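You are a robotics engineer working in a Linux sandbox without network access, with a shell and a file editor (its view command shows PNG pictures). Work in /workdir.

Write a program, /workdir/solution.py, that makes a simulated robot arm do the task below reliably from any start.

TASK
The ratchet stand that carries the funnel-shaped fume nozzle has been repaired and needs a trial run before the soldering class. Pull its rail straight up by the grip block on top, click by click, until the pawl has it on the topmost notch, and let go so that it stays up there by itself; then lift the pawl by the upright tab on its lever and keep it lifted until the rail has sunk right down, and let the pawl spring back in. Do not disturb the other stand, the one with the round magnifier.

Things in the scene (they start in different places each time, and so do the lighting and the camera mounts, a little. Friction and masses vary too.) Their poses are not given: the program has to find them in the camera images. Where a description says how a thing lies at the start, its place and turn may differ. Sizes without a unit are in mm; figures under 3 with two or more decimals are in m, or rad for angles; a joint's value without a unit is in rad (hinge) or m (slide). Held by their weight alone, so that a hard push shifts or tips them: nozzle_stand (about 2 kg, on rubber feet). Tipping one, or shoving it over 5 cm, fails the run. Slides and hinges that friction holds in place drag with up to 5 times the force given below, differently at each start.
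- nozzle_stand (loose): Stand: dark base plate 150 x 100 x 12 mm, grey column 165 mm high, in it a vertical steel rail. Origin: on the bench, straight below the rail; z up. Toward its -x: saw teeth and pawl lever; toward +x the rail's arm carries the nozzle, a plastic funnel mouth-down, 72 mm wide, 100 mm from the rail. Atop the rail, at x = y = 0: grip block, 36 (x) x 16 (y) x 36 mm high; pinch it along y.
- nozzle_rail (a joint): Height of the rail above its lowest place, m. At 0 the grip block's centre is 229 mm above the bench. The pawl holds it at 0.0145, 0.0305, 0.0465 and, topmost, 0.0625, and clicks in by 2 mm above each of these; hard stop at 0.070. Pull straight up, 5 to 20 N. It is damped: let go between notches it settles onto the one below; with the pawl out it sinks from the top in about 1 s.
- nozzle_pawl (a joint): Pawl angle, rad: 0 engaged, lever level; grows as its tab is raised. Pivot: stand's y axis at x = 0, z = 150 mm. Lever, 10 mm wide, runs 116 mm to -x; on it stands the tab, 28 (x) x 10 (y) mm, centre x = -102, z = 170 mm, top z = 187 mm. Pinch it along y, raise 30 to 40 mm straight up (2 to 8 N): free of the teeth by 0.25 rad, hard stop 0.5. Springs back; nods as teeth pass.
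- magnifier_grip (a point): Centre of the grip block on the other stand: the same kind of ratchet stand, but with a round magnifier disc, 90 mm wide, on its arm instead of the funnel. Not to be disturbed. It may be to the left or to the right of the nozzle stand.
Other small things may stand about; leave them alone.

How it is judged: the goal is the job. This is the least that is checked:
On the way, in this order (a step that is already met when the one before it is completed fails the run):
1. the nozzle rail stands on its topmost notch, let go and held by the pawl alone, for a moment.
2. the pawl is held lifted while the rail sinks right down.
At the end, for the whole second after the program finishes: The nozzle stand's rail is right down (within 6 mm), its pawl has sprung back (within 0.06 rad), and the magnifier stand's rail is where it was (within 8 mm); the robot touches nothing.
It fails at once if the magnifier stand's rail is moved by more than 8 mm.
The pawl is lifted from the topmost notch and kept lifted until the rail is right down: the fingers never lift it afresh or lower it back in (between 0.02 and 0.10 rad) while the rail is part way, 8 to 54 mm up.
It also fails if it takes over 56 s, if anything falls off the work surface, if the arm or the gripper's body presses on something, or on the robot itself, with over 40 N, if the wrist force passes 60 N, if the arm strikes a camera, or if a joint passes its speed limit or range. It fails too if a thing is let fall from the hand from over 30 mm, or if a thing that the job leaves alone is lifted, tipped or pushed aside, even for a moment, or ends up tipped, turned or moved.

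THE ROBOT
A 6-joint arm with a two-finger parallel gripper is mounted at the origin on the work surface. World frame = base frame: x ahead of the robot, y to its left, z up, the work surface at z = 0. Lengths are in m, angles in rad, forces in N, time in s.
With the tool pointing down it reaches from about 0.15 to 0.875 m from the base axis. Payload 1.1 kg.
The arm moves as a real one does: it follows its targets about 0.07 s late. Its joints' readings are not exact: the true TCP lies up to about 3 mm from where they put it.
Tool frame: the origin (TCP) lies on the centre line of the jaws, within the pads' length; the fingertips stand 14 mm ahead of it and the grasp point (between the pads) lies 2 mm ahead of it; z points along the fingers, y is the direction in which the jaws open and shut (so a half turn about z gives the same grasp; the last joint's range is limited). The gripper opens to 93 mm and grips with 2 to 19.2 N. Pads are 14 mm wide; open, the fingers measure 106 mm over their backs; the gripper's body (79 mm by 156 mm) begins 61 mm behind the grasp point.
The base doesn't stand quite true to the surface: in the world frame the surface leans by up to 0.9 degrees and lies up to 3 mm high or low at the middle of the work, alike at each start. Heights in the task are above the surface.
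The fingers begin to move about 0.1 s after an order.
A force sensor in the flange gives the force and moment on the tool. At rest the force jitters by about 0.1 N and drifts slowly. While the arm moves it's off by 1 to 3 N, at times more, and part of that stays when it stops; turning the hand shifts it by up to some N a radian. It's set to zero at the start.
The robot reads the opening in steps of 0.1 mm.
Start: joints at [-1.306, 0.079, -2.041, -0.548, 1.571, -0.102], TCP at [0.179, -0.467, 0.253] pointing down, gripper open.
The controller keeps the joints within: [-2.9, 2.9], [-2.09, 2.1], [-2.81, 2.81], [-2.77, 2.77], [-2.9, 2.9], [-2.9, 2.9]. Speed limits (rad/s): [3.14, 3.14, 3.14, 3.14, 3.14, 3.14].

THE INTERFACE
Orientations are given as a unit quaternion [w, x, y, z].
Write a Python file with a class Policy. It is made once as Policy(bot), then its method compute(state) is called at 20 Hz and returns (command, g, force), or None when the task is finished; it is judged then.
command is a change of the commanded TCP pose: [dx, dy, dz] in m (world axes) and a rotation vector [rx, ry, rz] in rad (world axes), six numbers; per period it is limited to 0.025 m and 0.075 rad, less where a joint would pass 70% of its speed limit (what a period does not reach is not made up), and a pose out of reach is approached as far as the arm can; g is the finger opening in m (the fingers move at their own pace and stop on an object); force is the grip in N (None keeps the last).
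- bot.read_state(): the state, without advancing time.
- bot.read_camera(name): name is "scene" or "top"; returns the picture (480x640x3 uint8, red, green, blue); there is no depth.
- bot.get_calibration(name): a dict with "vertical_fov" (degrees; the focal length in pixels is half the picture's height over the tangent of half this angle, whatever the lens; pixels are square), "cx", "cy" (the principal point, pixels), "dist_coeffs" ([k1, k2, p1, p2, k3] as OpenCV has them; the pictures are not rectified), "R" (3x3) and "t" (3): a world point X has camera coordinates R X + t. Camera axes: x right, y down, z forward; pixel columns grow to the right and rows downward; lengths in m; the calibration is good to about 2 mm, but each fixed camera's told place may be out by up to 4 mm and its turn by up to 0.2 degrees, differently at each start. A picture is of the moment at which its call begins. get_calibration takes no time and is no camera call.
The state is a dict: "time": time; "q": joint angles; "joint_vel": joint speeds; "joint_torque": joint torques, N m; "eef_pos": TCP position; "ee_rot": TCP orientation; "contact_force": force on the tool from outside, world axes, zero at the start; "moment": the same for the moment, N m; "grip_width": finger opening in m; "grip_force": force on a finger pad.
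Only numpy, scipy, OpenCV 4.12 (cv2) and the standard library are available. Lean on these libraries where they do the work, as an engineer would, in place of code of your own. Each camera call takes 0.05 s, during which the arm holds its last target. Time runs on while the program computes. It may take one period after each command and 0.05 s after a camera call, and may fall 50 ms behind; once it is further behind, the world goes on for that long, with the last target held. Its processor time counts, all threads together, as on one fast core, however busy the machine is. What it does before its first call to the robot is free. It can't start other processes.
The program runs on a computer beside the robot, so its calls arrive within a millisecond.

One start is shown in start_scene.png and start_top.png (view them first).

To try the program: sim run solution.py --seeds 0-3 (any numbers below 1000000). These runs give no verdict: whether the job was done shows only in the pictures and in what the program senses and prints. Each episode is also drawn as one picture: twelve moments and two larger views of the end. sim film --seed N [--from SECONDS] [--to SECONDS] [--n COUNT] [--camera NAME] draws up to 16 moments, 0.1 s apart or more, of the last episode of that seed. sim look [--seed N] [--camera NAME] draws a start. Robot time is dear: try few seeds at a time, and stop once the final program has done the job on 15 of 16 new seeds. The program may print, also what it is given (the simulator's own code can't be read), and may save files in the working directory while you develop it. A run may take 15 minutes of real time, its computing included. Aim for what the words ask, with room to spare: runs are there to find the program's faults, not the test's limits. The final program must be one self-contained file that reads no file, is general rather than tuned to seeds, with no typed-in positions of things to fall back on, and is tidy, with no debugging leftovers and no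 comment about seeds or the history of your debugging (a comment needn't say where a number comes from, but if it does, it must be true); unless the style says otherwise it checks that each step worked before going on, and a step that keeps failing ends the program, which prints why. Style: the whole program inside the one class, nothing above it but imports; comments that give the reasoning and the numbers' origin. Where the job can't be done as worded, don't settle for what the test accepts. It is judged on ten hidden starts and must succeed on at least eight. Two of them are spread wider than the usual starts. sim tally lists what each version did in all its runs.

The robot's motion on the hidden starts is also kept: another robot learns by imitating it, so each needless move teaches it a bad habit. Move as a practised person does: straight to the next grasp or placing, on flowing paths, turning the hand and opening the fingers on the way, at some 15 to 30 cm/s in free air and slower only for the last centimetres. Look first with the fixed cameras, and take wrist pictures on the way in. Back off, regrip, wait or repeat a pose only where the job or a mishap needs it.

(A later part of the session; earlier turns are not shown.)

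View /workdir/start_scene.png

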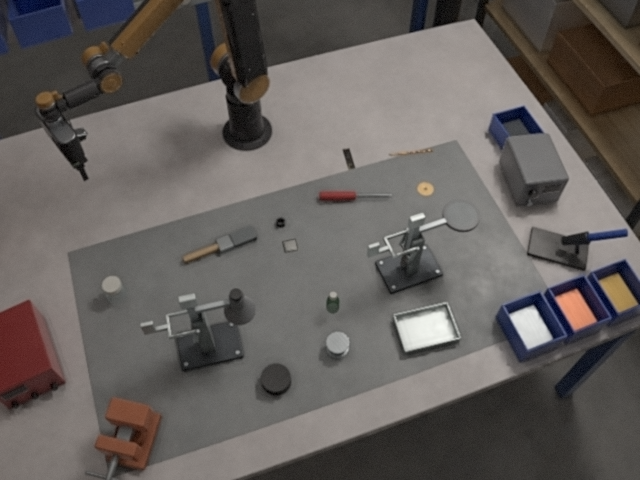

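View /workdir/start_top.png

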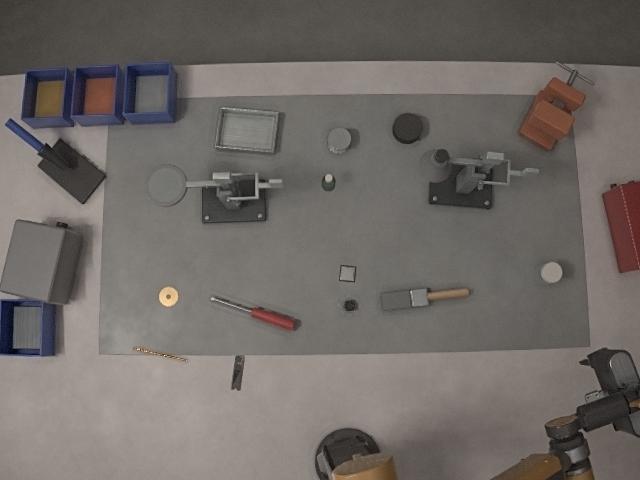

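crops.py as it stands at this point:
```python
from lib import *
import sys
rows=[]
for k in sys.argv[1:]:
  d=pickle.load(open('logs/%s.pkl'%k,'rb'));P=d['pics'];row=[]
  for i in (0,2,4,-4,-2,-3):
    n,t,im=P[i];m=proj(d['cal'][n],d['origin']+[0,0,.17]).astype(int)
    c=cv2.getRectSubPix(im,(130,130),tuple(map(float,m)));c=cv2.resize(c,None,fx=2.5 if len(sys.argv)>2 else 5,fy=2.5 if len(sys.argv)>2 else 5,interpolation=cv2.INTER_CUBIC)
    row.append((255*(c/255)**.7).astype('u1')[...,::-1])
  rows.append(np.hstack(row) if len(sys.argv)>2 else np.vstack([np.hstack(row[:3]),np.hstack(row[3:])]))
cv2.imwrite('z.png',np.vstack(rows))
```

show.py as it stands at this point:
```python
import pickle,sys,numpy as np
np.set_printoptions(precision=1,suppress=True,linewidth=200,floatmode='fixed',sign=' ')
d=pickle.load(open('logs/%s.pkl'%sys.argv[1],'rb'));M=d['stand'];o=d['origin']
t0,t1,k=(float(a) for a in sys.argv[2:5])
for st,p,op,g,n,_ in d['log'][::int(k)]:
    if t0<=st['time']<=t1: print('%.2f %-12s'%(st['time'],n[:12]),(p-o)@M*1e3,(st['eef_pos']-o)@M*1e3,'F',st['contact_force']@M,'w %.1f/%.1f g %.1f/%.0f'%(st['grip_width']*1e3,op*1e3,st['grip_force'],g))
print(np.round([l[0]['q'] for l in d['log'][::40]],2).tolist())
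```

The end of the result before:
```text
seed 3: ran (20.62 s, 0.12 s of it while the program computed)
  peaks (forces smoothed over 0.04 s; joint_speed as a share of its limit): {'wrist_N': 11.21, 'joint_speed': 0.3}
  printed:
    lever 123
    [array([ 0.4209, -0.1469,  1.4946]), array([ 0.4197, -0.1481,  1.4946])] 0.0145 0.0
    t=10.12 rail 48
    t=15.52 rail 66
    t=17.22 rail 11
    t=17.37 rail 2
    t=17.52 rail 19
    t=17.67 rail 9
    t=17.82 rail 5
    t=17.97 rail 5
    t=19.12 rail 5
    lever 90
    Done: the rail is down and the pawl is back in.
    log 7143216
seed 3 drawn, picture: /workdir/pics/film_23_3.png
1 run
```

```bash
cd /workdir; python3 crops.py 7143216; python3 show.py 7143216 2 19.2 3
```

View /workdir/pics/film_23_3.png

View /workdir/z.png

```text
2.02 raise_rail/r [-33.5  -2.6 297.9] [-38.7   0.5 321.4] F [ 0.7 -0.5  0.7] w 44.0/44.0 g 0.0/19
2.17 raise_rail/r [-33.5  -2.9 276.7] [-33.3  -3.2 296.4] F [-0.3  0.2 -0.4] w 44.0/44.0 g 0.0/19
2.32 raise_rail/r [-33.6  -3.0 260.9] [-33.4  -3.5 276.2] F [-0.8 -0.6 -0.6] w 44.0/44.0 g 0.0/19
2.47 raise_rail/r [-33.6  -3.1 250.7] [-33.5  -3.7 261.6] F [-0.6 -0.1 -0.3] w 44.0/44.0 g 0.0/19
2.62 raise_rail/r [-33.6  -3.2 245.9] [-33.6  -3.6 251.2] F [-0.3 -0.1 -0.6] w 44.0/44.0 g 0.0/19
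2.77 raise_rail/p [-33.6  -3.2 245.5] [-33.9  -3.5 246.9] F [-0.9  0.1 -0.7] w 44.0/38.0 g 0.0/2
2.92 raise_rail/p [-33.6  -3.2 245.5] [-34.2  -3.5 246.8] F [-0.5 -0.3 -0.5] w 39.5/29.0 g 0.0/2
3.07 raise_rail/p [-33.6  -3.2 245.5] [-34.2  -3.5 246.8] F [-0.8 -0.3 -0.1] w 30.7/20.0 g 0.0/2
3.22 raise_rail/p [-33.6  -3.2 245.5] [-34.2  -3.4 246.5] F [-1.1 -0.4  0.1] w 21.6/11.0 g 0.0/2
3.37 raise_rail/p [-33.6  -3.2 245.5] [-34.2  -3.4 246.3] F [-0.9 -0.3 -0.2] w 12.6/0.0 g 0.0/19
3.52 raise_rail/l [-33.6  -3.2 245.5] [-34.2  -3.4 246.3] F [-1.0 -0.2 -0.3] w 1.4/44.0 g 0.0/19
3.67 raise_rail/l [-33.6  -3.2 245.5] [-34.2  -3.4 246.3] F [-0.8 -0.1 -0.3] w 18.9/44.0 g 0.0/19
3.82 raise_rail/l [-33.7  -3.1 252.3] [-34.1  -3.2 246.2] F [-0.9 -0.8  0.2] w 42.6/44.0 g 0.0/19
3.97 raise_rail/l [-34.9  -2.9 272.3] [-34.0  -2.5 254.2] F [-0.0 -0.2 -0.9] w 44.0/44.0 g 0.0/19
4.12 raise_rail/l [-40.3  -2.6 299.8] [-36.0  -2.6 277.8] F [-0.6 -0.6 -0.8] w 44.0/44.0 g 0.0/19
4.27 raise_rail/l [-50.7  -2.4 320.3] [-42.7  -2.9 305.3] F [ 0.0 -1.2 -0.6] w 44.0/44.0 g 0.0/19
4.42 raise_rail/l [-64.1  -2.3 331.4] [-54.0  -2.7 324.0] F [ 0.0 -0.2 -0.1] w 44.0/44.0 g 0.0/19
4.57 raise_rail/l [-75.6  -2.3 335.0] [-67.6  -2.4 334.3] F [-0.0 -0.1  0.1] w 44.0/44.0 g 0.0/19
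4.72 raise_rail/l [-82.1  -2.3 335.6] [-78.2  -2.3 336.2] F [-0.2  0.1 -0.4] w 44.0/44.0 g 0.0/19
4.87 raise_rail/r [-82.6  -2.3 335.6] [-83.4  -2.3 336.1] F [ 0.0  0.1 -0.2] w 44.0/44.0 g 0.0/19
5.12 raise_rail/r [-72.0  -2.3 335.6] [-82.7  -2.7 336.3] F [-1.2 -0.6 -0.2] w 44.0/44.0 g 0.0/19
5.27 raise_rail/r [-48.7  -2.3 335.7] [-69.0  -2.7 336.1] F [-1.4 -0.7 -1.1] w 44.0/44.0 g 0.0/19
5.42 raise_rail/r [-16.1  -2.3 335.1] [-42.4  -2.6 336.4] F [-0.9 -0.2 -0.2] w 44.0/44.0 g 0.0/19
5.57 raise_rail/r [ -2.3  -2.5 311.6] [-11.2  -3.1 333.1] F [ 0.6 -0.7  1.3] w 44.0/44.0 g 0.0/19
5.72 raise_rail/r [ -1.4  -2.8 287.9] [ -1.2  -2.7 308.8] F [ 0.4 -0.0  0.4] w 44.0/44.0 g 0.0/19
5.87 raise_rail/r [ -1.4  -2.9 269.5] [ -1.0  -2.9 285.5] F [ 0.0 -0.3 -0.6] w 44.0/44.0 g 0.0/19
6.02 raise_rail/r [ -1.5  -3.1 256.3] [ -1.1  -3.1 268.1] F [-0.2 -0.1 -0.8] w 44.0/44.0 g 0.0/19
6.17 raise_rail/r [ -1.5  -3.1 248.3] [ -1.1  -3.4 255.8] F [-0.6 -0.2  0.1] w 44.0/44.0 g 0.0/19
6.32 raise_rail/r [ -1.5  -3.2 245.5] [ -1.4  -3.4 248.4] F [-0.4 -0.2 -0.4] w 44.0/44.0 g 0.0/19
6.47 raise_rail/p [ -1.5  -3.2 245.5] [ -1.8  -3.4 246.5] F [-0.3 -0.3 -0.1] w 44.0/35.0 g 0.0/2
6.62 raise_rail/p [ -1.5  -3.2 245.5] [ -2.0  -3.5 246.6] F [-0.3 -0.3  0.2] w 36.6/26.0 g 0.0/2
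6.77 raise_rail/p [ -1.5  -3.2 245.5] [ -2.1  -3.4 246.6] F [-0.3 -0.3 -0.0] w 27.6/17.0 g 0.0/2
6.92 raise_rail/p [ -1.5  -3.2 245.5] [ -2.1  -3.4 246.6] F [-0.3 -0.4 -0.1] w 18.7/8.0 g 0.0/2
7.07 raise_rail/p [ -1.5  -2.3 245.5] [ -2.2  -3.3 246.6] F [ 0.5  4.9  6.2] w 15.9/0.0 g 19.0/19
7.22 raise_rail/p [ -1.4  -1.6 250.1] [ -2.2  -2.6 246.5] F [-0.4  2.6  1.1] w 15.9/0.0 g 19.0/19
7.37 raise_rail/p [ -1.6  -2.2 256.0] [ -1.6  -0.8 249.1] F [-1.9 -3.8 -7.7] w 15.9/0.0 g 19.2/19
7.52 raise_rail/p [ -1.6  -2.4 261.9] [ -1.5  -0.5 254.3] F [ -0.8  -1.6 -12.4] w 15.9/0.0 g 19.2/19
7.67 raise_rail/p [ -1.4  -2.4 267.7] [ -1.7  -1.5 262.2] F [ 2.4  1.3 -7.4] w 15.9/0.0 g 19.0/19
7.82 raise_rail/p [ -1.2  -2.2 273.6] [ -1.7  -1.3 268.3] F [  0.9   0.5 -11.3] w 15.9/0.0 g 19.0/19
7.97 raise_rail/p [ -1.1  -2.1 279.5] [ -1.7  -1.7 274.9] F [ 1.7  1.4 -9.2] w 15.9/0.0 g 19.0/19
8.12 raise_rail/p [ -0.8  -1.8 285.4] [ -1.7  -2.0 281.9] F [  0.6   1.6 -10.1] w 15.9/0.0 g 19.0/19
8.27 raise_rail/p [ -0.8  -1.7 290.8] [ -1.6  -1.5 286.9] F [ -0.1   0.9 -11.5] w 15.9/0.0 g 19.0/19
8.42 raise_rail/r [ -0.8  -1.5 292.0] [ -1.7  -2.0 292.9] F [ 0.7  2.6 -7.6] w 15.9/44.0 g 19.0/19
8.57 raise_rail/r [ -0.8  -1.5 292.0] [ -2.1  -2.9 295.3] F [-0.3 -0.5 -1.6] w 22.3/44.0 g 0.0/19
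8.72 raise_rail/r [ -7.6  -1.5 291.6] [ -2.4  -3.9 297.0] F [ 0.2  0.2 -0.7] w 42.7/38.0 g 0.0/19
8.87 raise_rail/r [-27.2  -1.3 289.7] [-11.0  -2.6 294.9] F [-0.0  0.3 -0.9] w 38.2/38.0 g 0.0/19
9.02 raise_rail/r [-59.2  -1.1 282.6] [-34.0  -2.3 291.6] F [ 0.2 -0.6 -0.5] w 38.0/38.0 g 0.0/19
9.17 raise_rail/r [-90.4  -1.0 266.2] [-67.8  -2.2 283.0] F [-0.2 -0.8  0.8] w 38.0/38.0 g 0.0/19
9.32 raise_rail/r [-107.6   -1.0  242.1] [-96.9  -1.7 264.1] F [-1.9  0.2 -0.1] w 38.0/38.0 g 0.0/19
9.47 raise_rail/r [-111.6   -1.1  217.9] [-111.2   -1.8  239.0] F [-1.4  0.0  0.3] w 38.0/38.0 g 0.0/19
9.62 raise_rail/r [-109.6   -1.3  198.9] [-113.6   -2.4  216.2] F [-1.2 -0.1  0.2] w 38.0/38.0 g 0.0/19
9.77 raise_rail/r [-106.3   -1.4  185.6] [-110.1   -2.1  197.2] F [-0.4 -0.5  0.3] w 38.0/38.0 g 0.0/19
9.92 raise_rail/r [-103.8   -1.5  177.7] [-106.8   -1.7  184.6] F [-0.7 -0.2 -0.1] w 38.0/38.0 g 0.0/19
10.07 raise_rail/r [-102.8   -1.5  175.0] [-104.6   -1.5  177.7] F [-0.1 -0.3 -0.6] w 38.0/38.0 g 0.0/19
10.32 raise_rail/r [-101.7   -1.5  181.9] [-103.5   -1.8  176.1] F [-1.2 -0.2 -0.5] w 38.0/44.0 g 0.0/19
10.47 raise_rail/r [-98.5  -1.3 201.9] [-101.1   -0.6  184.0] F [-0.8  0.3 -1.3] w 43.7/44.0 g 0.0/19
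10.62 raise_rail/r [-92.8  -1.0 235.0] [-97.6  -1.0 208.4] F [-1.8  0.1 -1.5] w 44.0/44.0 g 0.0/19
10.77 raise_rail/r [-85.4  -0.7 276.0] [-91.5  -0.8 244.4] F [-0.8  0.0 -1.3] w 44.0/44.0 g 0.0/19
10.92 raise_rail/r [-77.0  -0.4 316.8] [-84.0  -0.8 286.2] F [-1.5  0.1 -0.4] w 44.0/44.0 g 0.0/19
11.07 raise_rail/r [-66.1  -0.1 357.0] [-75.2  -0.4 327.1] F [-0.2 -0.4 -1.3] w 44.0/44.0 g 0.0/19
11.22 raise_rail/r [-34.2  -0.3 367.6] [-61.8  -0.6 365.3] F [-2.3  0.2  2.2] w 44.0/44.0 g 0.0/19
11.37 raise_rail/r [ -5.9  -0.7 356.7] [-27.4  -0.9 370.4] F [ 0.1 -0.4  0.8] w 44.0/44.0 g 0.0/19
11.52 raise_rail/r [ -0.7  -1.0 330.5] [ -3.6  -1.6 354.6] F [ 0.4 -0.5 -0.6] w 44.0/44.0 g 0.0/19
11.67 raise_rail/r [ -0.8  -1.2 309.0] [ -0.4  -1.3 328.7] F [-0.6 -0.5 -0.9] w 44.0/44.0 g 0.0/19
11.82 raise_rail/r [ -0.8  -1.4 293.1] [ -0.9  -1.5 308.2] F [-0.7  0.1 -1.3] w 44.0/44.0 g 0.0/19
11.97 raise_rail/r [ -0.8  -1.5 282.7] [ -1.0  -1.7 293.4] F [-0.6 -0.4 -0.5] w 44.0/44.0 g 0.0/19
12.12 raise_rail/r [ -0.8  -1.5 277.9] [ -1.2  -1.8 283.2] F [-0.2 -0.4 -0.1] w 44.0/44.0 g 0.0/19
12.27 raise_rail/p [ -0.8  -1.5 277.5] [ -1.2  -1.8 278.9] F [-0.6  0.1 -0.2] w 44.0/38.0 g 0.0/2
12.42 raise_rail/p [ -0.8  -1.5 277.5] [ -1.3  -1.9 278.8] F [-0.5 -0.5 -0.2] w 39.5/29.0 g 0.0/2
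12.57 raise_rail/p [ -0.8  -1.5 277.5] [ -1.3  -1.9 278.8] F [-0.7 -0.2  0.0] w 30.7/20.0 g 0.0/2
12.72 raise_rail/p [ -0.8  -1.5 277.5] [ -1.2  -1.8 278.4] F [-0.7 -0.0 -0.3] w 21.6/11.0 g 0.0/2
12.87 raise_rail/p [ -0.8  -0.0 277.5] [ -1.4  -1.4 278.3] F [ 0.3  4.0  4.6] w 15.9/0.0 g 19.0/19
13.02 raise_rail/p [ -0.8   0.3 280.1] [ -1.3  -0.5 278.2] F [ 0.3  1.2  1.7] w 15.9/0.0 g 19.0/19
13.17 raise_rail/p [ -0.9  -0.1 285.9] [ -0.9   1.0 279.3] F [-1.9 -3.8 -6.9] w 15.9/0.0 g 19.2/19
13.32 raise_rail/p [ -0.9  -0.5 291.7] [ -0.7   1.6 283.8] F [ -1.4  -1.7 -11.4] w 15.9/0.0 g 19.2/19
13.47 raise_rail/p [ -0.8  -0.5 297.4] [ -0.9   0.8 291.0] F [ 1.6  0.0 -9.2] w 15.9/0.0 g 19.1/19
13.62 raise_rail/p [ -0.3  -0.2 301.7] [ -1.1   0.1 298.9] F [ 2.2  1.9 -7.8] w 15.9/0.0 g 19.0/19
13.77 raise_rail/r [   0.0    0.0  302.0] [ -0.9   0.3 302.3] F [ 0.5  2.2 -9.6] w 15.9/44.0 g 19.0/19
13.92 raise_rail/r [   0.0    0.0  302.0] [ -1.4  -0.8 304.2] F [-0.5 -0.3 -1.1] w 22.3/44.0 g 0.0/19
14.07 raise_rail/r [ -6.6   0.1 301.6] [ -1.9  -2.4 307.2] F [ 0.3  0.0 -0.6] w 42.7/38.0 g 0.0/19
14.22 raise_rail/r [-26.0   0.2 299.6] [-10.2  -1.3 305.6] F [ 0.4 -0.1 -0.2] w 38.2/38.0 g 0.0/19
14.37 raise_rail/r [-57.5   0.4 292.5] [-32.8  -0.9 302.0] F [-0.2 -0.6  0.1] w 38.0/38.0 g 0.0/19
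14.52 raise_rail/r [-89.6   0.6 275.3] [-66.4  -0.9 293.3] F [-0.3  0.1  0.3] w 38.0/38.0 g 0.0/19
14.67 raise_rail/r [-107.6    0.6  250.1] [-96.5  -0.3 273.4] F [-0.9 -0.7 -0.1] w 38.0/38.0 g 0.0/19
14.82 raise_rail/r [-111.9    0.4  224.6] [-111.7   -0.7  247.7] F [-1.3  0.2  0.2] w 38.0/38.0 g 0.0/19
14.97 raise_rail/r [-110.1    0.3  204.1] [-114.2   -1.1  223.0] F [-0.4  0.5 -0.3] w 38.0/38.0 g 0.0/19
15.12 raise_rail/r [-106.6    0.1  189.2] [-110.8   -0.7  202.4] F [-0.7 -1.0  0.1] w 38.0/38.0 g 0.0/19
15.27 raise_rail/r [-103.6    0.0  179.7] [-106.9   -0.4  187.9] F [-0.8 -0.0 -0.3] w 38.0/38.0 g 0.0/19
15.42 raise_rail/r [-102.1    0.0  175.3] [-104.5    0.0  179.3] F [-0.5 -0.5 -0.4] w 38.0/38.0 g 0.0/19
15.67 lower_rail/p [-102.0   -0.0  175.0] [-102.8   -0.2  176.0] F [-0.7 -0.7  0.0] w 38.0/32.0 g 0.0/2
15.82 lower_rail/p [-102.0   -0.0  175.0] [-102.7   -0.3  176.0] F [-0.6 -0.3 -0.3] w 33.5/23.0 g 0.0/2
15.97 lower_rail/p [-102.0   -0.0  175.0] [-102.7   -0.3  176.0] F [-0.8 -0.2 -0.2] w 24.7/14.0 g 0.0/2
16.12 lower_rail/p [-102.0   -0.0  175.0] [-102.7   -0.3  176.0] F [-0.7 -0.4  0.0] w 15.7/5.0 g 0.0/2
16.27 lower_rail/p [-102.0    1.3  175.0] [-102.6    0.6  175.4] F [-2.0  3.6  3.9] w 10.9/0.0 g 2.0/19
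16.42 lower_rail/s [-102.0    1.7  175.8] [-102.6    0.8  175.4] F [-2.7  1.6  2.6] w 9.9/0.0 g 19.0/19
16.57 lower_rail/s [-99.8   1.5 183.5] [-102.3    1.5  176.8] F [-1.2 -3.5 -2.0] w 9.9/0.0 g 19.0/19
16.72 lower_rail/s [-96.7   1.4 191.7] [-99.7   1.4 185.4] F [-2.1 -2.0 -0.7] w 9.9/0.0 g 19.0/19
16.87 lower_rail/s [-92.9   1.4 199.6] [-96.4   1.3 193.8] F [-1.2 -1.0 -1.4] w 9.9/0.0 g 19.0/19
17.02 lower_rail/s [-89.0   1.4 206.3] [-92.5   1.3 201.8] F [-1.6 -1.2  0.0] w 9.9/0.0 g 19.0/19
17.17 lower_rail/s [-87.5   1.4 208.6] [-88.9   1.3 207.9] F [-1.9 -0.8 -0.8] w 9.9/0.0 g 19.0/19
17.52 lower_rail/w [-87.5   1.4 208.6] [-88.0   1.3 209.3] F [-1.0 -0.9 -0.7] w 9.9/0.0 g 19.0/19
17.97 lower_rail/r [-87.5   1.4 208.6] [-88.0   1.3 209.3] F [-0.8 -1.2 -0.7] w 9.9/38.0 g 19.0/19
18.22 lower_rail/r [-87.5   1.4 208.6] [-88.2   1.4 209.3] F [-0.8 -0.8 -0.2] w 16.3/38.0 g 0.0/19
18.37 lower_rail/g [-89.6   1.4 215.0] [-88.1   1.6 209.3] F [-0.6 -0.5 -0.4] w 36.8/38.0 g 0.0/19
18.52 lower_rail/g [-95.6   1.4 233.1] [-90.3   1.7 217.8] F [-0.7 -0.9 -0.5] w 37.9/38.0 g 0.0/19
18.67 lower_rail/g [-101.2    1.4  249.8] [-97.0   1.1 237.8] F [ 0.1  0.5 -0.3] w 38.0/38.0 g 0.0/19
18.82 lower_rail/g [-105.0    1.4  261.2] [-102.4    1.0  253.8] F [-0.6 -0.4 -0.7] w 38.0/38.0 g 0.0/19
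18.97 lower_rail/g [-107.1    1.4  267.4] [-106.0    1.1  263.9] F [-0.1 -0.2 -0.2] w 38.0/38.0 g 0.0/19
19.12              [-107.5    1.4  268.6] [-107.8    1.2  268.8] F [-0.4 -0.1 -0.4] w 38.0/38.0 g 0.0/19
[[-1.31, 0.08, -2.04, -0.55, 1.57, -0.1], [-0.51, -0.08, -2.08, -0.43, 1.57, 1.12], [-0.53, -0.08, -2.06, -0.4, 1.57, 1.12], [-0.45, -0.04, -2.17, -0.55, 1.57, 1.2], [-0.45, -0.1, -2.1, -0.42, 1.57, 1.2], [-0.75, 0.21, -2.06, -0.46, 1.83, 0.87], [-0.45, -0.09, -2.13, -0.45, 1.57, 1.2], [-0.56, -0.08, -2.04, -0.36, 1.63, 1.08], [-0.75, 0.21, -2.07, -0.48, 1.83, 0.86], [-0.66, 0.02, -2.05, -0.49, 1.57, 0.99]]
```

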